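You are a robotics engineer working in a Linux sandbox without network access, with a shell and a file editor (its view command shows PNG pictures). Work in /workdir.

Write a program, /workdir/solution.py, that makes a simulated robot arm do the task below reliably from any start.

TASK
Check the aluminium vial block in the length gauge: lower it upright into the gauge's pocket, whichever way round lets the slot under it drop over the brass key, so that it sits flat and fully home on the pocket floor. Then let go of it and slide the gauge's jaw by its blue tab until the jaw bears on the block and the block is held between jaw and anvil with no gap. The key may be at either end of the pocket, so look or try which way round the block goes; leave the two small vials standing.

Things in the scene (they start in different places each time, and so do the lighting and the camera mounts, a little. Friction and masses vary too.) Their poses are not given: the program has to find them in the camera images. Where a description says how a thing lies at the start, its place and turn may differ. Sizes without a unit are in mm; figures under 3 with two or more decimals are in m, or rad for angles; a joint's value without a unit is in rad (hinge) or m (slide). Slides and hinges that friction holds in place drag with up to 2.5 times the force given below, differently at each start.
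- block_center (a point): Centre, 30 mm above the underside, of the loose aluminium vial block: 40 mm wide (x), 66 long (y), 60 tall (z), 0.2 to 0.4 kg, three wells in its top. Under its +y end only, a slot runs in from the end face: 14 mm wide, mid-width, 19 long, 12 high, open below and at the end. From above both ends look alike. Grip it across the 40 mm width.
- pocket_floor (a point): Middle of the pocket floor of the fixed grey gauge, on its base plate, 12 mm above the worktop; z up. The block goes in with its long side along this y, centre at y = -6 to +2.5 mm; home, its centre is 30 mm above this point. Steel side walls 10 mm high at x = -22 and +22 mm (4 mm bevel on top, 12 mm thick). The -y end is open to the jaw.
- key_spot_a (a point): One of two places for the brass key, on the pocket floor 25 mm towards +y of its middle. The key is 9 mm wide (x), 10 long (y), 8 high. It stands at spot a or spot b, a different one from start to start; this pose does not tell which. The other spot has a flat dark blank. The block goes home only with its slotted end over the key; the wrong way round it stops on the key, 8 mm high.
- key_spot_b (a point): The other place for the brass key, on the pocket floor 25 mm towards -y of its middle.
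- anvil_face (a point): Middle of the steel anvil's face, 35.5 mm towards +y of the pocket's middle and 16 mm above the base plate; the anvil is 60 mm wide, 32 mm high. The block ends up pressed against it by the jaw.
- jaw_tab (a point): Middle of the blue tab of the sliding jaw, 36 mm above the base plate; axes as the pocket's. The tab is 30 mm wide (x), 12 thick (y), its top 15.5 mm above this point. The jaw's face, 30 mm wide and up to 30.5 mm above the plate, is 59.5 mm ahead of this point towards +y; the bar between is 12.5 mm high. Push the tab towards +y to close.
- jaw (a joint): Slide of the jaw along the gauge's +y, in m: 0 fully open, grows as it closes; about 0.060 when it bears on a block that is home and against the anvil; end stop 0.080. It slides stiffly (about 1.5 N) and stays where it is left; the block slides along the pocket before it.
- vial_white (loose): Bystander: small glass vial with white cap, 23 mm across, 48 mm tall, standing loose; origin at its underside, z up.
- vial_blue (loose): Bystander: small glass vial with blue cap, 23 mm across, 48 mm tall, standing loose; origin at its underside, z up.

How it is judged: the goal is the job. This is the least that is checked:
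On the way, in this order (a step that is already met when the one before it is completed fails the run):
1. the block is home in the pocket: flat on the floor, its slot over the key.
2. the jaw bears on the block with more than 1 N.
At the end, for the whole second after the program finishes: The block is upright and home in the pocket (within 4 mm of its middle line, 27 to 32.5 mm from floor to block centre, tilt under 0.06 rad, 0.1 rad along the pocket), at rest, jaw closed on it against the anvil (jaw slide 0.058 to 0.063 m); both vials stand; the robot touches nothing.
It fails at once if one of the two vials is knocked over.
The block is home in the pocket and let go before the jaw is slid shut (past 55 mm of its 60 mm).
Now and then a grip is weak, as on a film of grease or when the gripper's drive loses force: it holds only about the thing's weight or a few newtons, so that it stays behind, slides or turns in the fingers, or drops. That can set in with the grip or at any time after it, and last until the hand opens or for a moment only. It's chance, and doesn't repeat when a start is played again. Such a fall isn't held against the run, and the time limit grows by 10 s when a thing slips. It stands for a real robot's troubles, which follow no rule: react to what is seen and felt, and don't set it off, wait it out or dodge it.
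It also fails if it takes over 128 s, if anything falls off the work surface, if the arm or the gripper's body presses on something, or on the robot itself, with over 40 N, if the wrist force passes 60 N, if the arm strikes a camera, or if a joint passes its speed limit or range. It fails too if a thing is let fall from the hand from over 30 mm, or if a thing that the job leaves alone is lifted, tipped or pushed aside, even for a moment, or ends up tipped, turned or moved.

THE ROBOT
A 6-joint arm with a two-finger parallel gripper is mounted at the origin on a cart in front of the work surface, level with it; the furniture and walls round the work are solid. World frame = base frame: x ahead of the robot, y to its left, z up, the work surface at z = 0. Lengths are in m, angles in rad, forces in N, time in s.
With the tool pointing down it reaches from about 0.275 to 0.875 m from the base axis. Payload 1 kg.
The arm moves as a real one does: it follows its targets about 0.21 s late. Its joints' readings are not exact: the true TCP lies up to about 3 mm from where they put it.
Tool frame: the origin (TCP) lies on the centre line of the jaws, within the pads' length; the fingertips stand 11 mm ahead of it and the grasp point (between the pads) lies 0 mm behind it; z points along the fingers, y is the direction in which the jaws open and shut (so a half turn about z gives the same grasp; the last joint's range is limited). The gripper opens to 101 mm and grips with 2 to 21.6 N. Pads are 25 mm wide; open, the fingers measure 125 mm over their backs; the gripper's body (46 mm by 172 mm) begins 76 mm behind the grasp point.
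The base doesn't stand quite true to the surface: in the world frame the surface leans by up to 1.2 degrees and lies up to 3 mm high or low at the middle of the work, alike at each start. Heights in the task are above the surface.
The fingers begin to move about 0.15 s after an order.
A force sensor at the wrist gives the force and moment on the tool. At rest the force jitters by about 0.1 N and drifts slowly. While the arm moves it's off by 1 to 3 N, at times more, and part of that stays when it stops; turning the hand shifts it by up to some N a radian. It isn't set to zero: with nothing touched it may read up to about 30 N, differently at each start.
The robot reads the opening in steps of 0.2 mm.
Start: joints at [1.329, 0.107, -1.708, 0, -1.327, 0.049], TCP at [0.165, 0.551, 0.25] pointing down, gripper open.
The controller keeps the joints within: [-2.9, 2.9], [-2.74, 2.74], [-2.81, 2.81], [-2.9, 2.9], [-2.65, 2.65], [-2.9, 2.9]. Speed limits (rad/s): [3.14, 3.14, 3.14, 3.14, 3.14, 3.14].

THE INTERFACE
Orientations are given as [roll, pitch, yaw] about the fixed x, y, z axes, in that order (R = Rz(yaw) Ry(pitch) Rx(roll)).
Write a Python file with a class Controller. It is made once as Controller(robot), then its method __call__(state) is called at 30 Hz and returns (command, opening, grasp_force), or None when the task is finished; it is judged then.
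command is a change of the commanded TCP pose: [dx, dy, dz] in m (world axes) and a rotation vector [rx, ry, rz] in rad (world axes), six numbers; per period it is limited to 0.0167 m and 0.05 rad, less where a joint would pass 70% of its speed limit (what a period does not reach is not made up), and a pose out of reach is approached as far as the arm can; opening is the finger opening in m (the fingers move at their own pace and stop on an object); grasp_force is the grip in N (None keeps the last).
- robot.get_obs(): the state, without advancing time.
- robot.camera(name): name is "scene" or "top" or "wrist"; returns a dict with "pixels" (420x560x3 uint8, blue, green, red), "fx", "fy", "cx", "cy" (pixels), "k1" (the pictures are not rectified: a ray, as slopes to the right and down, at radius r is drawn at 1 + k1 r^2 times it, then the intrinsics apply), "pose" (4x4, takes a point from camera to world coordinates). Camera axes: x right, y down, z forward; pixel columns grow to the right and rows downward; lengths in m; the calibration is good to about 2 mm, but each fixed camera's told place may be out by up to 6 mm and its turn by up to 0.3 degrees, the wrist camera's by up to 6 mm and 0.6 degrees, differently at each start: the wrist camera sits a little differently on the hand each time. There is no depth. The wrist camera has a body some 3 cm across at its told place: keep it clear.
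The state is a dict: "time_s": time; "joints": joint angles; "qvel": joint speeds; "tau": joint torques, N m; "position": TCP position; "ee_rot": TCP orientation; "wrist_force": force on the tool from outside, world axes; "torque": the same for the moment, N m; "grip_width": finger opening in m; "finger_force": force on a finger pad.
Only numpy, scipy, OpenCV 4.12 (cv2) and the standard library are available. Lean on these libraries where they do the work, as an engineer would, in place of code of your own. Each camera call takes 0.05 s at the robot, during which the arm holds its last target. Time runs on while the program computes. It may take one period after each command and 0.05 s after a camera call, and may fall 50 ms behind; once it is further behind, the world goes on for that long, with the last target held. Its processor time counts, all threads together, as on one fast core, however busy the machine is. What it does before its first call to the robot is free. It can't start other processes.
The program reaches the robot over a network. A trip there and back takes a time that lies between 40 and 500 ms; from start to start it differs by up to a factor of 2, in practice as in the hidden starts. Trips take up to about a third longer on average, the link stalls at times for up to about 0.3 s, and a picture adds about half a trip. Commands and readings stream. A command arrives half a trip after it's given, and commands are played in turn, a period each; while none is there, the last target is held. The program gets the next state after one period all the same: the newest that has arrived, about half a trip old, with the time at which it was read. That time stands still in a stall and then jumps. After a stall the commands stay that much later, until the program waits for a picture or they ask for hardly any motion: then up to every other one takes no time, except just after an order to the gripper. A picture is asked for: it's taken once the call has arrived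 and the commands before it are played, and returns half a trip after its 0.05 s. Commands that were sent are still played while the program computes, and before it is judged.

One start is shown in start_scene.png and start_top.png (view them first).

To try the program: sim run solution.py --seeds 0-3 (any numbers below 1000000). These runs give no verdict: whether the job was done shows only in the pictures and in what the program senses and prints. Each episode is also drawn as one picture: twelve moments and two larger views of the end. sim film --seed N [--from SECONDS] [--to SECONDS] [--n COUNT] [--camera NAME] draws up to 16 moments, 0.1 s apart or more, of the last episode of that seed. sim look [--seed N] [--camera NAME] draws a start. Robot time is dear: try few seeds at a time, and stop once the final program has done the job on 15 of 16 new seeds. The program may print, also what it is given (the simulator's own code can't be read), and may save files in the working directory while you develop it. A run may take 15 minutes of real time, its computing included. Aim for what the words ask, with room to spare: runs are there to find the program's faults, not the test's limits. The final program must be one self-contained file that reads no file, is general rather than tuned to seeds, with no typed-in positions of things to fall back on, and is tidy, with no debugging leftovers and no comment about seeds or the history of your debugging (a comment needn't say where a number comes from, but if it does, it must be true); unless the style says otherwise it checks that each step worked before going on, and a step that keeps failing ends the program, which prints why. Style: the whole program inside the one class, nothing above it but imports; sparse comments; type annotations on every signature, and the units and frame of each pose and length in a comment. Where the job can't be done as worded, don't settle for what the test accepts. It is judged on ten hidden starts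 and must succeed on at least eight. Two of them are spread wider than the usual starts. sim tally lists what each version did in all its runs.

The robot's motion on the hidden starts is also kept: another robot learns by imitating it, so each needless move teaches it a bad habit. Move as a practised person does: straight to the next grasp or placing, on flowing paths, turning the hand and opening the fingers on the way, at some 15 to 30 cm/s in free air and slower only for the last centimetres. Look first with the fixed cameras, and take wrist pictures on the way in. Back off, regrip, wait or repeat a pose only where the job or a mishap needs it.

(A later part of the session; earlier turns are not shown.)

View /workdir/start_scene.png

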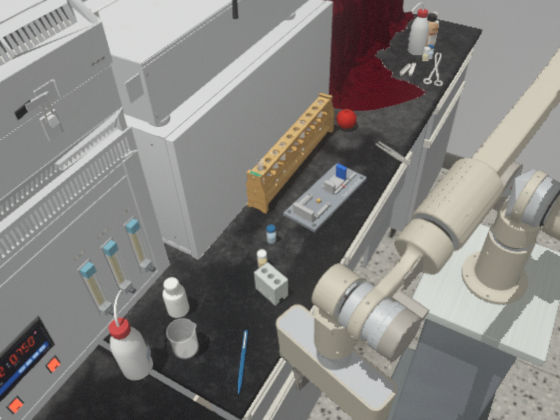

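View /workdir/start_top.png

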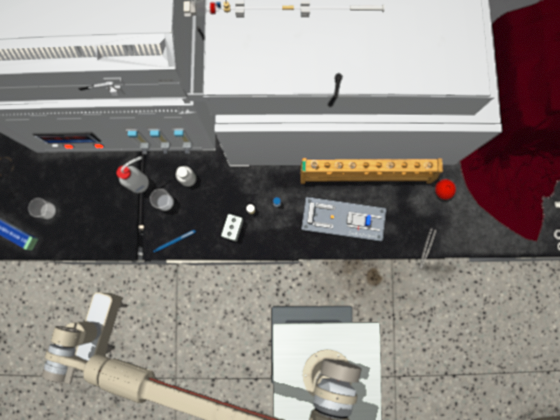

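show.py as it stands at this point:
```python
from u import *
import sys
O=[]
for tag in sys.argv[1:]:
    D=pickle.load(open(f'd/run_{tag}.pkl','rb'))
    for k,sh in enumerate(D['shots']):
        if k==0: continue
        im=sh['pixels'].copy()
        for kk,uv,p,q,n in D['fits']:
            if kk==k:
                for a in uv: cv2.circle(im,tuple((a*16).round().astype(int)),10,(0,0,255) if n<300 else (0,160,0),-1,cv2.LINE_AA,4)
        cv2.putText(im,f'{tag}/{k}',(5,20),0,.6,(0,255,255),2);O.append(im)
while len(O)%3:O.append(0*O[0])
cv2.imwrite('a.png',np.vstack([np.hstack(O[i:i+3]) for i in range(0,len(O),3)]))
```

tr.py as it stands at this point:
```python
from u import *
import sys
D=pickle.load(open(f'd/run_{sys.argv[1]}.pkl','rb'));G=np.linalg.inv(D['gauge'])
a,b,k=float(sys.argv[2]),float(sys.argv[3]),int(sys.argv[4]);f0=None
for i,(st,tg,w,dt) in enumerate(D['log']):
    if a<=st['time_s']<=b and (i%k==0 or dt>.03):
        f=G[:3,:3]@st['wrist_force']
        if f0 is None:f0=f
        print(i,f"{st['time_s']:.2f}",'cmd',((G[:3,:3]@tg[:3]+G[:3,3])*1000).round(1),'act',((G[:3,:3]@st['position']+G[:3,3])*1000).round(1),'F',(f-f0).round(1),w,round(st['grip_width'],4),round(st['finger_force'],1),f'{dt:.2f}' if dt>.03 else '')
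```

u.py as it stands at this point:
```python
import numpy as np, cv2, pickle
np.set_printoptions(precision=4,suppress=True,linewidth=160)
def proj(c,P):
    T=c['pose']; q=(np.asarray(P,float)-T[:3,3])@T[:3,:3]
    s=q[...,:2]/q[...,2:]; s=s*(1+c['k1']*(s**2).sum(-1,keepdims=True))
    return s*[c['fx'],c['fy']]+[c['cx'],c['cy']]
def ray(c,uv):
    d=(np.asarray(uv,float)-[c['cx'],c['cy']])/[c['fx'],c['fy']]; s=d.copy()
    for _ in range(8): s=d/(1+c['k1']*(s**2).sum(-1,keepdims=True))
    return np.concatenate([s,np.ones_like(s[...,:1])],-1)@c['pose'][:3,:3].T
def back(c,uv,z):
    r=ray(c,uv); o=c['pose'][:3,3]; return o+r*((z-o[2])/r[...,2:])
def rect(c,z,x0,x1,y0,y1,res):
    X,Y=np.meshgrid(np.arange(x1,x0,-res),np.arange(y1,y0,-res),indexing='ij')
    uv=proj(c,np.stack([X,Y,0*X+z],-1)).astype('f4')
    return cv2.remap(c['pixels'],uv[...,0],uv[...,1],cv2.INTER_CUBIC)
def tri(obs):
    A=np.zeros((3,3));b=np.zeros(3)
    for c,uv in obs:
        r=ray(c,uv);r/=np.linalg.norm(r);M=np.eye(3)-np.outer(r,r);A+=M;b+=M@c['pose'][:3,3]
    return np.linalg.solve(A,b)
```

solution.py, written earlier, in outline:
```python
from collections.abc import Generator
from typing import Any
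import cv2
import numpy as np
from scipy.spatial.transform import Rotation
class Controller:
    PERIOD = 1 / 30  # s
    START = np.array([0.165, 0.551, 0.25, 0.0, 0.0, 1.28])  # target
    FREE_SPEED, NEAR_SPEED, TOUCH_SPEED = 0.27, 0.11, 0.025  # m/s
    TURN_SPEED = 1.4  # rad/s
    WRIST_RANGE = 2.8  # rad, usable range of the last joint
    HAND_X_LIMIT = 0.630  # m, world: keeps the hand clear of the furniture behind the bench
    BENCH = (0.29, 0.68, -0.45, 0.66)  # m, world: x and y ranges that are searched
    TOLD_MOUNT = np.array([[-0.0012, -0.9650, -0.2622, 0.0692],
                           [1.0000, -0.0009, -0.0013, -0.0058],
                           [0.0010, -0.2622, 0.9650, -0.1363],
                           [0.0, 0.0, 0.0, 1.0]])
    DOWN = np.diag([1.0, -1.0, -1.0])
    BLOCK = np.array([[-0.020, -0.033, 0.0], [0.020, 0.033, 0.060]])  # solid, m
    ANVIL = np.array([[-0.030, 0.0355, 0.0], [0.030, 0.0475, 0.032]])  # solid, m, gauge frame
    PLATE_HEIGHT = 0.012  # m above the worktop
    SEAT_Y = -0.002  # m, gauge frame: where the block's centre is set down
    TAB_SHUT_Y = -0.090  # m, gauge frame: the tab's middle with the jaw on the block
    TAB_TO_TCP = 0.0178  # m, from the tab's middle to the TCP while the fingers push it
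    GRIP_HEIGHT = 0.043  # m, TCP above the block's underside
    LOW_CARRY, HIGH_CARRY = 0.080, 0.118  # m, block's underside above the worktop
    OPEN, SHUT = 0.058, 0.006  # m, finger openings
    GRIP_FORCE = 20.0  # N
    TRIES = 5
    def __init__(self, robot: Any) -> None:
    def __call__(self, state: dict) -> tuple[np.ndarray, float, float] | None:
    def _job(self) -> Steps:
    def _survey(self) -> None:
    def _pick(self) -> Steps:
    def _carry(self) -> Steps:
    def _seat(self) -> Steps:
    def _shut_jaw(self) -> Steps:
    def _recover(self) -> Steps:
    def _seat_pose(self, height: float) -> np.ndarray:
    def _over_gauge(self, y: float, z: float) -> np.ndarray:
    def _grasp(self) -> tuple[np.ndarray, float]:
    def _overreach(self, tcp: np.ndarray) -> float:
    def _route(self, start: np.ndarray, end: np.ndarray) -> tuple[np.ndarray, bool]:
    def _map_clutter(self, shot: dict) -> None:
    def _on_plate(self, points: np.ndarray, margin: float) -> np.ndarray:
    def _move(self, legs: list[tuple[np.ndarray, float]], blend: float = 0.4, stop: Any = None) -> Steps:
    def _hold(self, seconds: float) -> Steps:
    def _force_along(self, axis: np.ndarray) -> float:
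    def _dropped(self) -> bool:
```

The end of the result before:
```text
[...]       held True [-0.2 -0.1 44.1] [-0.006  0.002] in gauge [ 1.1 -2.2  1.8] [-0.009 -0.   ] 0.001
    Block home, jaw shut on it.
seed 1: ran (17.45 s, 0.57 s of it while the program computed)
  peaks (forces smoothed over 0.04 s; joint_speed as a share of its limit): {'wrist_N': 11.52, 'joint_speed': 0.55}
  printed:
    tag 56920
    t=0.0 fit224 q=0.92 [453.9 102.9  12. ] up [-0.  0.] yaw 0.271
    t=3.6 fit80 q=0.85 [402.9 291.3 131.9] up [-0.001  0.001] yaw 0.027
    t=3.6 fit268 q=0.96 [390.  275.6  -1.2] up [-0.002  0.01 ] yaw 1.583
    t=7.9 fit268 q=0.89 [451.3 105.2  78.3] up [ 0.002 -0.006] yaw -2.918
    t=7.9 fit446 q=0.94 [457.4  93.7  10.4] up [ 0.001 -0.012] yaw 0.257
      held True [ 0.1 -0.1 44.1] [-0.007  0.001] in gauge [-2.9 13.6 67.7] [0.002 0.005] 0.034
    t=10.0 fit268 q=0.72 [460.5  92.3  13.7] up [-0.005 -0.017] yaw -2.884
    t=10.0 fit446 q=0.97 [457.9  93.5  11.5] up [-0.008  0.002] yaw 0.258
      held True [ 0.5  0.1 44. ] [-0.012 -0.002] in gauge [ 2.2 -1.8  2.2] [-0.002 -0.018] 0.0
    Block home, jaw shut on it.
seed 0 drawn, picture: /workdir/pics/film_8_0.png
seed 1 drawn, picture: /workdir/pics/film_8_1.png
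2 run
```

```bash
cd /workdir; python3 show.py 24788 56920; python3 tr.py 24788 3.5 30 3
```

View /workdir/a.png

View /workdir/pics/film_8_1.png

```text
66 3.98 cmd [-120.8  391.2  115.8] act [-120.8  393.8  119.9] F [0. 0. 0.] 0.058 0.058 0.0 
69 4.05 cmd [-122.2  387.   107.9] act [-120.6  393.7  119.9] F [ 0.   0.1 -0.2] 0.058 0.058 0.0 
72 4.18 cmd [-124.1  380.9   96.3] act [-120.4  393.6  119.8] F [ 0.2  0.1 -0.3] 0.058 0.058 0.0 
75 4.26 cmd [-126.1  374.8   82.2] act [-120.3  393.5  119.7] F [ 0.5  0.1 -0.1] 0.058 0.058 0.0 
78 4.38 cmd [-127.5  370.5   68.8] act [-120.3  393.4  119.7] F [ 0.1  0.3 -0.3] 0.058 0.058 0.0 
81 4.48 cmd [-128.3  368.3   56.7] act [-120.2  393.5  119.7] F [ 0.   0.3 -0.4] 0.058 0.058 0.0 
84 4.59 cmd [-128.5  367.9   46.5] act [-119.7  393.8  119.5] F [ 0.5  0.3 -0.3] 0.058 0.058 0.0 
87 4.67 cmd [-128.6  367.9   39.2] act [-119.7  393.2  118.2] F [ 0.5 -0.3 -0.2] 0.058 0.058 0.0 
90 4.78 cmd [-128.7  367.8   34.7] act [-121.2  389.   110.6] F [-0.  -0.5 -0. ] 0.058 0.058 0.0 
93 4.88 cmd [-128.7  367.8   32.9] act [-123.   383.9  100.9] F [ 0.5 -0.6 -0.1] 0.058 0.058 0.0 
96 4.98 cmd [-128.7  367.8   32.9] act [-125.3  377.4   87. ] F [1.6 0.1 0.9] 0.0 0.058 0.0 
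99 5.04 cmd [-128.7  367.8   32.9] act [-126.4  374.3   79.1] F [ 0.2 -0.7 -0.9] 0.0 0.058 0.0 
102 5.19 cmd [-128.7  367.8   32.9] act [-128.   369.5   60.5] F [ 0.1 -2.  -0.7] 0.0 0.058 0.0 
105 5.28 cmd [-128.7  367.8   32.9] act [-128.4  368.4   51.6] F [ 0.3 -0.9 -0.7] 0.0 0.058 0.0 
108 5.39 cmd [-128.7  367.8   33.5] act [-128.7  367.9   42. ] F [-0.5  0.6 -1. ] 0.0 0.058 0.0 
111 5.49 cmd [-128.6  367.7   39.6] act [-128.7  367.8   36.8] F [ 0.1 -0.4  0. ] 0.0 0.058 0.0 
114 5.58 cmd [-128.4  367.7   51.8] act [-128.7  367.7   34.2] F [-0.3 -0.1 -0.2] 0.0 0.058 0.0 
117 5.68 cmd [-128.1  367.5   69.9] act [-128.5  368.    33.4] F [0.2 0.1 0. ] 0.0 0.0492 0.0 
120 5.78 cmd [-126.7  364.6   89.3] act [-128.   368.1   33.3] F [ 0.1  0.2 -0.1] 0.0 0.04 20.0 
123 5.85 cmd [-123.9  357.8  103.2] act [-128.   368.1   33.3] F [ 0.3  0.1 -0.1] 0.0 0.04 20.0 
126 5.99 cmd [-119.7  346.9  111. ] act [-128.   368.1   33.3] F [0.2 0.5 0.4] 0.0 0.04 20.0 
129 6.08 cmd [-114.1  332.   112.8] act [-128.   368.1   33.3] F [ 0.9  1.1 -1.4] 0.0 0.04 20.0 
132 6.18 cmd [-108.1  315.9  112.6] act [-131.7  364.6   34.1] F [-0.6 -0.4 -4. ] 0.0 0.04 20.0 
135 6.29 cmd [-102.   299.8  112.4] act [-132.5  362.5   42.9] F [-0.9 -2.1 -5. ] 0.0 0.04 20.0 
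138 6.39 cmd [-96.  283.7 112.2] act [-130.2  365.3   61.8] F [-0.3  0.1 -5. ] 0.0 0.04 20.0 
141 6.44 cmd [-90.  267.6 112. ] act [-128.4  366.1   72.4] F [-0.7  0.6 -4.8] 0.0 0.04 20.0 
144 6.58 cmd [-83.9 251.5 111.8] act [-125.   360.9   94.8] F [-0.7 -0.4 -3.5] 0.0 0.04 20.0 
147 6.69 cmd [-77.9 235.4 111.6] act [-120.1  350.8  107.3] F [ 3.9  1.7 -2.6] 0.0 0.04 20.0 
150 6.79 cmd [-71.9 219.3 111.5] act [-114.7  338.   112.4] F [ 1.9 -0.5 -4. ] 0.0 0.04 20.0 
153 6.88 cmd [-65.8 203.2 111.3] act [-110.2  323.3  113. ] F [ 4.  -0.  -1.5] 0.0 0.04 20.0 
156 6.97 cmd [-59.8 187.1 111.1] act [-105.7  309.8  113.1] F [ 3.3 -0.6 -3.7] 0.0 0.04 20.0 
159 7.07 cmd [-53.8 170.9 110.9] act [-99.4 294.  113.4] F [ 3.6 -1.5 -3.1] 0.0 0.04 20.0 
162 7.14 cmd [-47.8 154.8 110.7] act [-94.9 282.  113.5] F [ 3.9 -0.6 -1.5] 0.0 0.04 20.0 
165 7.29 cmd [-41.7 138.7 110.5] act [-85.9 257.8 113.2] F [ 4.6 -3.4 -4.9] 0.0 0.04 20.0 
168 7.38 cmd [-35.7 122.6 110.3] act [-80.3 243.1 113.2] F [ 5.7 -2.7 -3.5] 0.0 0.04 20.0 
171 7.49 cmd [-29.7 106.5 110.1] act [-73.8 225.6 113.1] F [ 5.9 -3.3 -2.2] 0.0 0.04 20.0 
174 7.59 cmd [-23.6  90.4 110. ] act [-67.7 209.5 112.9] F [ 6.8 -5.  -4.7] 0.0 0.04 20.0 
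177 7.68 cmd [-17.6  74.3 109.8] act [-62.2 194.8 112.8] F [ 5.1 -6.6 -3.7] 0.0 0.04 20.0 
180 7.79 cmd [-11.6  58.2 109.6] act [-55.6 177.4 112.7] F [ 6.9 -5.9 -3.4] 0.0 0.04 20.0 
183 7.89 cmd [ -5.6  42.3 109.4] act [-49.6 161.3 112.5] F [ 7.7 -6.1 -3. ] 0.0 0.04 20.0 
186 7.97 cmd [ -0.8  29.4 109.3] act [-44.5 147.8 112.4] F [ 5.7 -9.2 -4.5] 0.0 0.04 20.0 
189 8.07 cmd [  2.5  20.6 109.1] act [-38.5 131.8 112.2] F [ 5.8 -7.7 -4.6] 0.0 0.04 20.0 
192 8.18 cmd [  4.3  15.8 109.1] act [-32.  114.3 112. ] F [ 5.1 -9.2 -3.9] 0.0 0.04 20.0 
195 8.29 cmd [  4.7  14.8 109.1] act [-25.4  96.9 111.8] F [  7.  -10.9  -5. ] 0.0 0.04 20.0 
198 8.38 cmd [  4.6  14.4 108.6] act [-20.9  83.2 111.6] F [  4.4 -14.   -3.8] 0.0 0.04 20.0 0.09
201 9.28 cmd [  3.6  11.3 104.6] act [  4.3  15.  108.8] F [  1.1 -13.5  -3.7] 0.0 0.04 20.0 
204 9.38 cmd [ 1.9  5.2 96.4] act [  4.4  14.9 108.7] F [  1.2 -13.2  -3.9] 0.0 0.04 20.0 
207 9.45 cmd [ 0.2 -0.4 85.5] act [  4.5  14.8 108.6] F [  1.1 -13.4  -4. ] 0.0 0.04 20.0 
210 9.59 cmd [-0.4 -2.7 74.6] act [  4.5  14.7 108.6] F [  1.2 -13.5  -4. ] 0.0 0.04 20.0 
213 9.69 cmd [-0.3 -2.8 64.2] act [  4.6  14.7 108.6] F [  1.2 -13.5  -4. ] 0.0 0.04 20.0 
216 9.78 cmd [-0.3 -2.8 56.7] act [  4.7  14.6 108.5] F [  1.  -13.7  -4.1] 0.0 0.04 20.0 
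219 9.88 cmd [-0.3 -2.8 52.4] act [  5.6  14.2 108.3] F [  0.8 -13.2  -3.5] 0.0 0.04 20.0 
222 9.98 cmd [-0.2 -2.8 49.9] act [  5.7  11.2 104.8] F [  0.2 -12.7  -4. ] 0.0 0.04 20.0 
225 10.08 cmd [-0.2 -2.8 47.4] act [ 2.5  5.7 96.5] F [  1.1 -12.8  -3.9] 0.0 0.04 20.0 
228 10.16 cmd [-0.2 -2.8 45.4] act [ 0.7  2.  89.4] F [ -0.2 -12.8  -5.1] 0.0 0.04 20.0 
231 10.22 cmd [-0.2 -2.8 44.3] act [ 0.4 -0.3 82.9] F [ -0.7 -13.4  -3.6] 0.0 0.04 20.0 
234 10.33 cmd [-0.2 -2.8 44.1] act [-0.1 -2.1 71.8] F [  1.8 -13.8  -4.8] 0.0 0.04 20.0 
237 10.47 cmd [-0.2 -2.8 44.1] act [-0.9 -2.9 59.9] F [  1.5 -12.7  -4.6] 0.0 0.04 20.0 
240 10.57 cmd [-0.2 -2.8 44.1] act [-0.6 -2.9 54.2] F [  1.  -13.9  -3.7] 0.058 0.04 20.0 0.06
243 11.43 cmd [-0.2 -2.8 44.1] act [ 0.8 -2.8 45.9] F [ -1.4 -13.4   5.6] 0.058 0.04 20.0 
246 11.49 cmd [-0.2 -2.8 44.1] act [ 0.8 -2.8 45.9] F [ -1.6 -13.4   5.9] 0.058 0.04 20.0 
249 11.63 cmd [-0.2 -3.8 44.6] act [ 0.8 -2.8 45.9] F [ -1.6 -13.5   6. ] 0.058 0.04 20.0 
252 11.70 cmd [ -0.2 -12.6  49.4] act [ 0.8 -2.8 45.9] F [ -1.6 -13.4   5.6] 0.058 0.04 20.0 
255 11.82 cmd [ -0.1 -29.2  58.4] act [ 0.8 -2.8 45.9] F [ -1.4 -13.3   6. ] 0.058 0.04 20.0 
258 11.93 cmd [ -0.  -46.9  67.7] act [ 0.8 -2.8 45.9] F [ -1.7 -13.4   5.9] 0.058 0.04 20.0 
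261 11.99 cmd [ -0.  -66.1  73.7] act [ 2.6 -2.6 44.3] F [  2.1 -13.4  -0.8] 0.058 0.0449 0.0 
264 12.12 cmd [  0.  -87.5  75. ] act [ 0.9 -2.9 42.9] F [  1.7 -13.3  -0.3] 0.006 0.0565 0.0 
267 12.22 cmd [   0.  -109.5   75. ] act [ 0.9 -3.  43.1] F [  0.8 -13.5  -0. ] 0.006 0.0578 0.0 
270 12.32 cmd [  -0.  -131.5   75. ] act [-0.3 -5.1 43.3] F [  0.6 -12.4  -0.6] 0.006 0.058 0.0 
273 12.43 cmd [  -0.  -153.2   74.9] act [ -0.7 -12.9  47.7] F [  0.2 -12.   -0.6] 0.006 0.058 0.0 
276 12.50 cmd [   0.  -166.5   70.5] act [ -0.8 -23.1  53.3] F [  0.1 -11.9  -0.9] 0.006 0.058 0.0 
279 12.63 cmd [   0.  -168.2   60.3] act [ -0.  -44.8  64.6] F [ -0.2 -12.8   1. ] 0.006 0.058 0.0 
282 12.73 cmd [   0.  -166.8   50.7] act [  0.8 -63.6  70.8] F [  0.9 -14.3   0.9] 0.006 0.057 0.0 
285 12.79 cmd [   0.  -164.8   47. ] act [  0.7 -75.5  72.5] F [ -0.4 -13.   -0.3] 0.006 0.0512 0.0 
288 12.93 cmd [   0.  -159.3   47. ] act [   0.1 -104.1   74. ] F [  1.7 -14.4  -0.8] 0.006 0.0331 0.0 
291 13.02 cmd [   0.  -151.3   47. ] act [   0.4 -124.1   74.8] F [  2.6 -15.3  -1.1] 0.006 0.0202 0.0 
294 13.12 cmd [   0.  -143.3   47. ] act [   0.3 -146.6   74.3] F [  0.5 -14.4   1.5] 0.006 0.008 0.0 
297 13.21 cmd [   0.  -135.3   47. ] act [   0.6 -158.9   71.5] F [  1.7 -14.8   0.5] 0.006 0.0064 0.0 
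300 13.33 cmd [   0.  -127.3   47. ] act [   0.5 -165.5   61.3] F [  1.  -13.7  -0.2] 0.006 0.006 0.0 
303 13.42 cmd [   0.  -119.7   47. ] act [   0.1 -166.1   54.3] F [  1.1 -12.9  -0.1] 0.006 0.006 0.0 
306 13.53 cmd [   0.  -114.6   47. ] act [  -0.5 -164.6   48.8] F [  0.3 -13.5  -0.6] 0.006 0.006 0.0 
309 13.62 cmd [   0.  -111.9   47. ] act [   0.  -160.6   47.7] F [  0.2 -14.8  -0.5] 0.006 0.006 0.9 
312 13.69 cmd [   0.  -109.7   47. ] act [   0.1 -158.5   47.7] F [ -0.  -18.4   1.3] 0.006 0.006 1.9 
315 13.82 cmd [   0.  -108.8   47. ] act [  -0.1 -147.1   47.6] F [ -1.7 -18.1   2.7] 0.006 0.006 1.8 
318 13.93 cmd [   0.  -108.5   47. ] act [  -0.1 -137.8   47.4] F [ -1.7 -18.2   3.2] 0.006 0.006 1.8 
321 14.01 cmd [   0. -108.   47.] act [  -0.  -131.6   47.1] F [ -0.9 -17.7   3.9] 0.006 0.006 1.8 
324 14.13 cmd [   0.  -107.5   47. ] act [   0.  -122.    46.8] F [ -1.  -16.9   3. ] 0.006 0.006 1.8 
327 14.23 cmd [   0. -107.   47.] act [   0.  -116.6   46.7] F [ -1.2 -17.    3. ] 0.006 0.006 1.7 
330 14.27 cmd [   0.  -106.5   47. ] act [   0.  -115.3   46.7] F [ -0.7 -17.7   2.8] 0.006 0.006 1.7 
333 14.42 cmd [   0. -106.   47.] act [  -0.  -111.7   46.6] F [ -0.2 -18.2   3.2] 0.006 0.006 2.2 
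336 14.53 cmd [   0.  -105.5   47. ] act [  -0.  -110.1   46.6] F [ -0.6 -17.9   3.6] 0.006 0.006 2.1 
339 14.63 cmd [   0. -105.   47.] act [  -0.1 -109.2   46.6] F [ -0.5 -18.    2.9] 0.006 0.006 2.7 
342 14.73 cmd [   0.  -104.5   47. ] act [  -0.  -109.2   46.6] F [ -0.6 -19.4   3.1] 0.006 0.006 2.8 
345 14.82 cmd [   0. -104.   47.] act [  -0.  -109.1   46.6] F [ -0.6 -20.    3.1] 0.006 0.006 3.1 
348 14.89 cmd [   0.  -103.5   47. ] act [  -0.  -109.1   46.6] F [ -0.5 -20.5   3.1] 0.006 0.006 3.3 
351 14.97 cmd [   0. -103.   47.] act [  -0.  -109.1   46.7] F [ -0.6 -20.8   2.9] 0.006 0.006 3.5 
354 15.13 cmd [   0.  -102.5   47. ] act [  -0.  -109.1   46.7] F [ -0.7 -21.8   3. ] 0.006 0.006 4.0 
357 15.22 cmd [   0. -102.   47.] act [  -0.  -109.1   46.7] F [ -0.5 -22.4   2.9] 0.006 0.006 4.3 
360 15.29 cmd [   0.  -101.8   47. ] act [  -0.  -109.1   46.7] F [ -0.6 -22.6   2.9] 0.006 0.006 4.5 
363 15.42 cmd [   0.  -101.8   47. ] act [  -0.  -109.1   46.7] F [ -0.8 -23.8   2.9] 0.006 0.006 4.8 
366 15.53 cmd [   0.  -101.8   47. ] act [  -0.  -109.1   46.7] F [ -0.6 -24.4   2.6] 0.006 0.006 5.2 
369 15.63 cmd [   0.  -101.8   47. ] act [  -0.  -109.1   46.7] F [ -0.2 -24.9   2.6] 0.006 0.006 5.5 
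372 15.69 cmd [   0.  -101.8   47. ] act [  -0.  -109.1   46.7] F [ -0.3 -25.3   2.4] 0.006 0.006 5.7 
375 15.82 cmd [   0.  -101.8   47. ] act [  -0.  -109.1   46.8] F [ -0.3 -25.9   2.3] 0.006 0.006 6.1 
378 15.93 cmd [   0.  -101.8   47. ] act [  -0.  -109.1   46.8] F [ -0.2 -26.3   2.5] 0.006 0.006 6.4 
381 16.00 cmd [   0.  -101.8   47. ] act [  -0.  -109.1   46.8] F [ -0.3 -26.5   2.4] 0.006 0.006 6.5 
384 16.12 cmd [   0.  -101.8   47. ] act [  -0.  -109.1   46.8] F [ -0.2 -26.6   2.3] 0.006 0.006 6.5 
387 16.23 cmd [   0.  -101.8   47. ] act [  -0.  -109.1   46.8] F [ -0.3 -26.6   2.3] 0.006 0.006 6.5 
390 16.32 cmd [   0.  -102.1   47.1] act [  -0.  -109.1   46.8] F [ -0.5 -26.7   2.5] 0.006 0.006 6.5 
393 16.40 cmd [   0.  -104.8   48.4] act [  -0.  -109.1   46.8] F [ -0.5 -26.7   2.4] 0.006 0.006 6.5 
396 16.52 cmd [   0.  -110.3   50.8] act [  -0.  -109.1   46.8] F [ -0.5 -26.6   2.6] 0.006 0.006 6.5 
399 16.63 cmd [   0.  -116.5   57. ] act [  -0.  -109.1   46.8] F [ -0.4 -26.8   2.4] 0.006 0.006 6.5 
402 16.73 cmd [   0.  -120.5   68.7] act [  -0.  -109.1   46.8] F [ -0.4 -26.5   2.5] 0.006 0.006 6.5 
405 16.82 cmd [   0.  -122.4   84.7] act [  -0.  -109.1   46.8] F [ -0.3 -26.7   2.4] 0.006 0.006 6.5 
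408 16.89 cmd [  -0.  -123.4   95.7] act [  -0.  -109.1   46.8] F [ -0.3 -26.7   2.3] 0.006 0.006 6.5 
411 17.00 cmd [  -0.  -123.8  100. ] act [  -0.  -109.1   46.8] F [ -0.2 -26.3   2. ] 0.006 0.006 6.3
```

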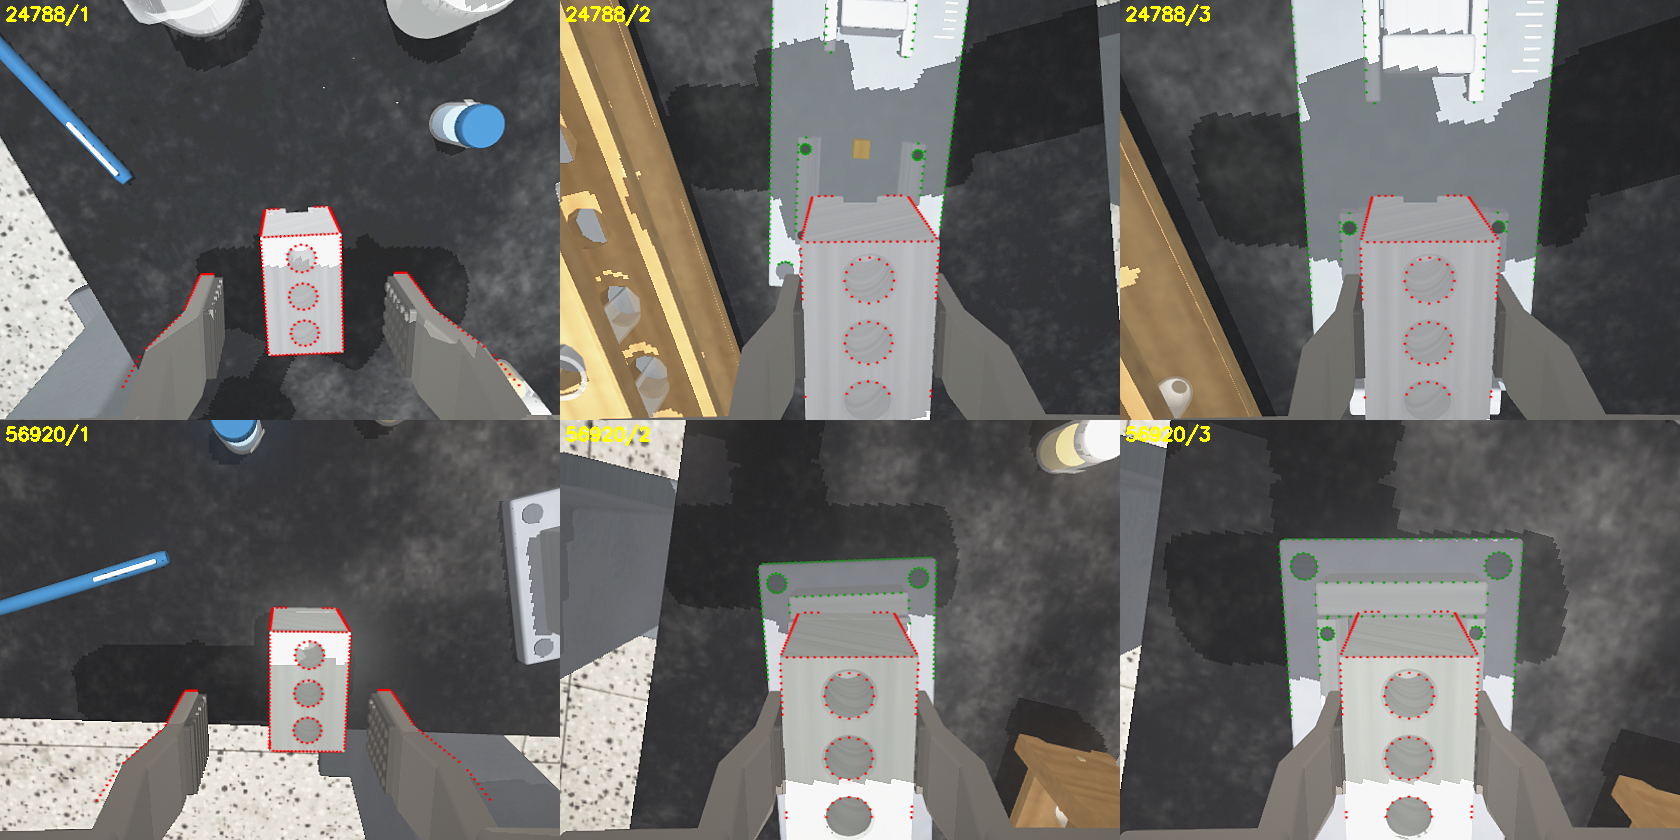

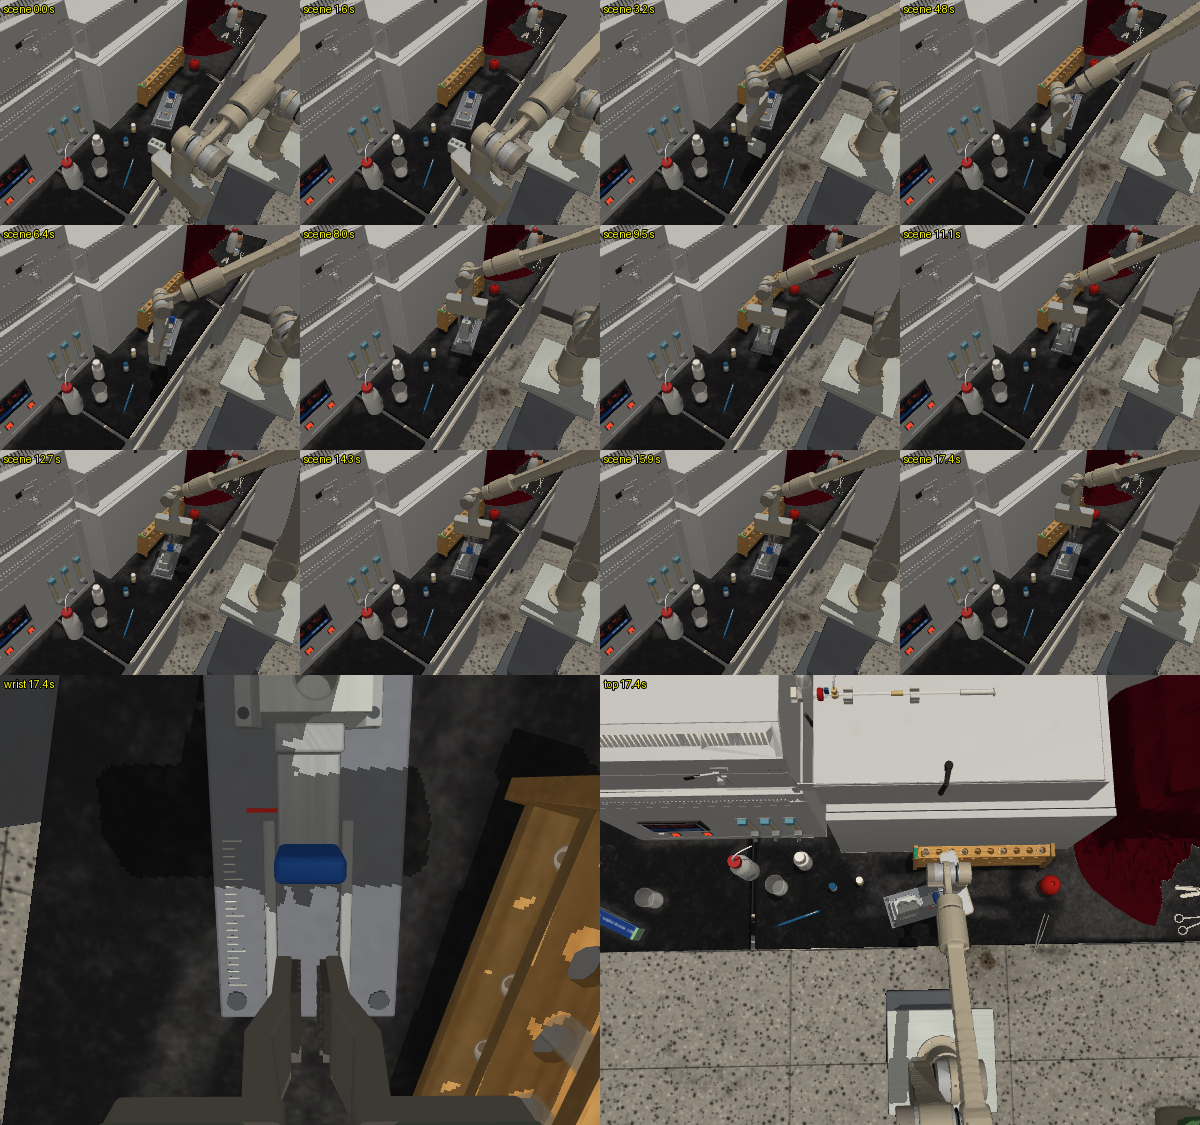

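```bash
cd /workdir; python3 tr.py 56920 7 11.5 2 | cut -c1-120; cat > cal.py <<'E'
from u import *
import sys
from solution import Controller
from scipy.optimize import least_squares
c=Controller(None)
def blockm(d):
    hw,hl,r,py,bw,bl=d/1000
    top=[c._rectangle(hw,-hl,hl,.06,.00203)]+[c._ring([0,y,.06],r,16) for y in(-py,0,py)]
    lower=np.array([[hw,hl,.06],[bw,bl,0],[.009,bl,0]])
    return np.vstack(top+[c._polyline(lower*[x,y,1],.0031) for x in(1,-1) for y in(1,-1)])
def gaugem(d):
    pw,pe,sr,wr,aw,ab,ww,wl,rw,re=d/1000
    parts=[c._rectangle(pw,-.122-pe,pe,0,.00303),c._rectangle(aw,.0355,ab,.032,.0041)]
    for s in(1,-1):
        parts+=[c._ring([s*.04,y,.001],sr,16) for y in(.05,-.172)]+[c._ring([s*.03,y,.0112],wr,12) for y in(.024,-.024)]
        parts+=[c._polyline(np.array([[.026,wl,.01],[ww,wl,.01],[ww,-wl,.01],[.026,-wl,.01]])*[s,1,1],.0041),c._polyline(np.array([[.016,re,.008],[rw,re,.008],[rw,-.165,.008]])*[s,1,1],.0041)]
    return np.vstack(parts)
for model,d,sel in((blockm,np.array([20,33,7.3,20.8,20,33.]),lambda n:250<n<300),(gaugem,np.array([50,61,5.5,2.7,30,47.5,34,30,22,-73.]),lambda n:n>300)):
    S=[]
    for tag in sys.argv[1:]:
        D=pickle.load(open(f'd/run_{tag}.pkl','rb'));last=None
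        for k,uv,p,q,n in D['fits']:
            if 250<n<300: last=p
            if sel(n):
                sh=dict(D['shots'][k]);sh['image']=cv2.GaussianBlur(sh['pixels'].astype('f4'),(0,0),.7)
                so=c._hand_solids(sh['tcp'],sh['state']['grip_width'])+[(last,c.BLOCK+(0 if n<300 else np.array([[-.002],[.002]])))]+([(p,c.ANVIL)] if n>300 else [])
                S.append([sh,p,so])
    E0=model(d);d0=d.copy();J=np.array([(model(d+e*.01)-E0)/.01 for e in np.eye(len(d))])
    x=np.r_[d*0,np.zeros(6*len(S))]
    for it in range(3):
        M=[]
        for i,(sh,p,so) in enumerate(S):
            E=E0+np.tensordot(x[:len(d)],J,1);pp=p@c._pose(x[len(d):].reshape(-1,6)[i]/1000)
            v=c._visible(sh,c._apply(p,E0[:,:3]),so);px,n=c._trace(sh,E[v],pp);g,f=c._nearest_edges(sh,px,n,3);M.append((v,px+n*g[:,None],n,f))
        def res(x):
            E=E0+np.tensordot(x[:len(d)],J,1);T=x[len(d):].reshape(-1,6)
            r=[((c._project(sh,c._apply(p@c._pose(t/1000),E[v,:3]))-q)*n).sum(1)*f for (sh,p,so),(v,q,n,f),t in zip(S,M,T)]
            return np.concatenate(r+[x[len(d):]/50,x[:len(d)]/3,[x[0]*30*(model is blockm)]])
        s=least_squares(res,x,loss='cauchy',f_scale=.4,max_nfev=15);x=s.x
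    print(d0+x[:len(d)],np.mean(abs(s.fun)));
    for (sh,p,so),t in zip(S,x[len(d):].reshape(-1,6)):
        q=p@c._pose(t/1000);print(t[:3],(q[:3,3]*1000).round(1),q[:2,2])
E
python3 cal.py 24788 56920
```

```text
166 7.03 cmd [ -0.7   7.8 111.6] act [ -7.8  80.3 111.8] F [0. 0. 0.] 0.0 0.0398 20.0 
168 7.14 cmd [ -0.7   7.8 111.6] act [ -6.3  64.9 111.7] F [0.7 2.1 0.3] 0.0 0.0398 20.0 
169 7.17 cmd [ -0.7   7.5 111. ] act [ -5.9  60.1 111.7] F [-0.6  1.6 -0.6] 0.0 0.0398 20.0 0.08
170 7.94 cmd [ -0.7   7.1 109.9] act [ -1.3   8.3 111.1] F [2.6 1.2 0.3] 0.0 0.0398 20.0 
172 8.02 cmd [ -0.5   5.6 106.2] act [ -1.2   8.1 111.1] F [2.5 1.4 0.4] 0.0 0.0398 20.0 
174 8.09 cmd [ -0.4   3.2 100.2] act [ -1.1   8.  111. ] F [2.4 1.4 0.3] 0.0 0.0398 20.0 
176 8.15 cmd [-0.2  0.6 92.3] act [ -1.    7.9 111. ] F [2.5 1.4 0.3] 0.0 0.0398 20.0 
178 8.21 cmd [-0.1 -1.3 84.2] act [ -1.    7.8 111. ] F [2.5 1.6 0. ] 0.0 0.0398 20.0 
180 8.28 cmd [-0.  -2.4 76.4] act [ -0.9   7.8 111. ] F [2.4 1.6 0.2] 0.0 0.0398 20.0 
182 8.35 cmd [-0.  -2.6 69. ] act [ -0.9   7.8 111. ] F [2.4 1.4 0.2] 0.0 0.0398 20.0 
184 8.43 cmd [-0.  -2.5 62.3] act [ -0.9   7.7 111. ] F [2.3 1.4 0.2] 0.0 0.0398 20.0 
186 8.46 cmd [-0.1 -2.4 57. ] act [ -0.9   7.7 111. ] F [2.3 1.5 0.3] 0.0 0.0398 20.0 
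188 8.53 cmd [-0.1 -2.3 53.1] act [ -0.7   7.6 110.9] F [1.9 1.8 0.4] 0.0 0.0398 20.0 
190 8.62 cmd [-0.1 -2.3 50.7] act [  0.7   6.6 109.3] F [2.7 2.4 0.5] 0.0 0.0398 20.0 
192 8.68 cmd [-0.1 -2.3 49. ] act [  1.6   5.3 106.7] F [2.8 1.7 0.1] 0.0 0.0398 20.0 
194 8.75 cmd [-0.1 -2.2 47.4] act [  1.6   3.3 101.1] F [3.1 1.4 0.7] 0.0 0.0398 20.0 
196 8.82 cmd [-0.1 -2.2 45.7] act [ 0.5  0.9 92.4] F [ 2.4 -0.  -0.1] 0.0 0.0398 20.0 
198 8.89 cmd [-0.1 -2.2 44.3] act [-0.4 -0.7 84.2] F [ 1.2  0.6 -1. ] 0.0 0.0398 20.0 
200 8.96 cmd [-0.1 -2.2 43.2] act [-0.5 -1.8 76.6] F [ 1.6  1.6 -0.3] 0.0 0.0398 20.0 
202 9.02 cmd [-0.1 -2.2 42.6] act [-0.3 -2.2 70.5] F [ 1.7  0.5 -1.1] 0.0 0.0398 20.0 
204 9.08 cmd [-0.1 -2.2 42.5] act [-0.4 -2.3 64.1] F [ 2.6  0.6 -0.4] 0.0 0.0398 20.0 
206 9.13 cmd [-0.1 -2.2 42.5] act [-0.6 -2.4 59.9] F [2.  1.6 0.4] 0.0 0.0398 20.0 
208 9.22 cmd [-0.1 -2.2 42.5] act [-0.7 -2.4 54.7] F [2.6 1.5 0.3] 0.0 0.0398 20.0 
210 9.29 cmd [-0.1 -2.2 42.5] act [-0.4 -2.4 51.6] F [ 2.7  2.3 -0.1] 0.0 0.0398 20.0 
211 9.32 cmd [-0.1 -2.2 42.5] act [-0.1 -2.4 50.6] F [2.1 1.7 0.2] 0.058 0.0398 20.0 0.07
212 10.06 cmd [-0.1 -2.2 42.5] act [ 2.1 -2.5 46.2] F [-0.3  2.5 11.3] 0.058 0.0398 20.0 
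214 10.12 cmd [-0.1 -2.2 42.5] act [ 2.2 -2.5 46.2] F [-0.3  2.6 11.5] 0.058 0.0398 20.0 
216 10.18 cmd [-0.1 -2.2 42.5] act [ 2.2 -2.5 46.2] F [-0.3  2.6 11.4] 0.058 0.0398 20.0 
218 10.22 cmd [-0.1 -2.2 42.5] act [ 2.1 -2.5 46.2] F [-0.3  2.5 11.3] 0.058 0.0398 20.0 
220 10.29 cmd [-0.1 -3.1 43. ] act [ 2.2 -2.5 46.2] F [-0.2  2.5 11.3] 0.058 0.0398 20.0 
222 10.38 cmd [-0.1 -8.  45.7] act [ 2.2 -2.5 46.2] F [-0.3  2.6 11.3] 0.058 0.0398 20.0 
224 10.45 cmd [ -0.1 -16.7  50.6] act [ 2.2 -2.5 46.2] F [-0.2  2.6 11.4] 0.058 0.0398 20.0 
226 10.49 cmd [ -0.1 -28.3  57.2] act [ 2.2 -2.5 46.2] F [-0.4  2.5 11.3] 0.058 0.0398 20.0 
228 10.57 cmd [ -0.1 -39.9  63.7] act [ 2.2 -2.5 46.2] F [-0.3  2.5 11.3] 0.058 0.0398 20.0 
230 10.67 cmd [ -0.  -51.8  69.6] act [ 2.6 -2.4 44.7] F [1.5 1.3 3.8] 0.058 0.0423 0.0 
232 10.74 cmd [ -0.  -64.7  73.4] act [-0.  -2.3 41.8] F [2.  1.5 2.3] 0.058 0.0509 0.0 
234 10.80 cmd [ -0.  -78.7  75. ] act [-0.2 -2.1 41.6] F [1.6 2.2 2.8] 0.006 0.0559 0.0 
236 10.87 cmd [  0.  -93.3  75. ] act [ 0.6 -2.4 42.1] F [2.4 1.7 3.4] 0.006 0.0574 0.0 
238 10.93 cmd [  -0. -108.   75.] act [-0.2 -2.7 41.8] F [2.6 2.2 3.3] 0.006 0.0578 0.0 
240 10.98 cmd [   0.  -122.7   75. ] act [-1.4 -4.4 41.9] F [2.5 1.7 3.1] 0.006 0.058 0.0 
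242 11.06 cmd [   0.  -137.3   75. ] act [ -2.5 -10.   44.5] F [0.4 2.8 3.2] 0.006 0.058 0.0 
244 11.13 cmd [   0.  -151.3   74.6] act [ -1.5 -19.4  50.2] F [2.1 2.1 2.3] 0.006 0.058 0.0 
246 11.19 cmd [   0.  -160.5   71.9] act [ -0.3 -27.6  55.7] F [1.8 2.5 4. ] 0.006 0.058 0.0 
248 11.26 cmd [   0.  -164.5   66.6] act [  0.2 -38.1  61.7] F [3.3 2.2 3.9] 0.006 0.058 0.0 
250 11.32 cmd [   0. -164.   59.] act [  0.6 -49.6  66.9] F [2.2 3.9 3.2] 0.006 0.058 0.0 
252 11.41 cmd [   0.  -163.1   52.3] act [  1.  -65.5  71.5] F [3.4 2.  1. ] 0.006 0.0557 0.0 
254 11.45 cmd [   0.  -162.3   48.3] act [  1.  -74.   72.9] F [2.4 0.7 2.6] 0.006 0.0512 0.0 
[20.0006 32.3248  7.3657 20.6981 19.9386 32.4371] 0.2960428527780813
[ 0.0541 -0.5651  1.0686] [474.4 303.1   0.8] [0.0025 0.0213]
[-0.1043  0.6016  0.6836] [493.6 -67.3  80.3] [-0.0039  0.0044]
[-0.0476  0.6034  0.3345] [487.3 -89.5  16.2] [-0.0231  0.0098]
[ 0.0923 -0.628   1.6753] [390.6 275.7   0.4] [0.0025 0.0107]
[ 0.0405 -0.5169  0.8726] [451.1 105.7  79.1] [ 0.0015 -0.0012]
[0.3107 0.1924 0.856 ] [460.2  92.   14.6] [-0.0033  0.0001]
[ 49.6749  61.2836   5.5391   2.6687  29.565   47.4395  33.8766  29.8379  22.2169 -73.2684] 0.18161358899955712
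[ 0.1042 -0.2181  1.2624] [487.1 -86.9  15.3] [-0.0208  0.014 ]
[-0.0066 -0.3478  1.1533] [486.9 -86.8  15.1] [-0.0192  0.0111]
[-0.0546 -0.1414  1.9018] [457.4  93.5  12.3] [-0.0066 -0.0002]
[ 0.0117 -0.1199  1.1185] [457.9  93.3  12.6] [-0.01    0.0106]
```

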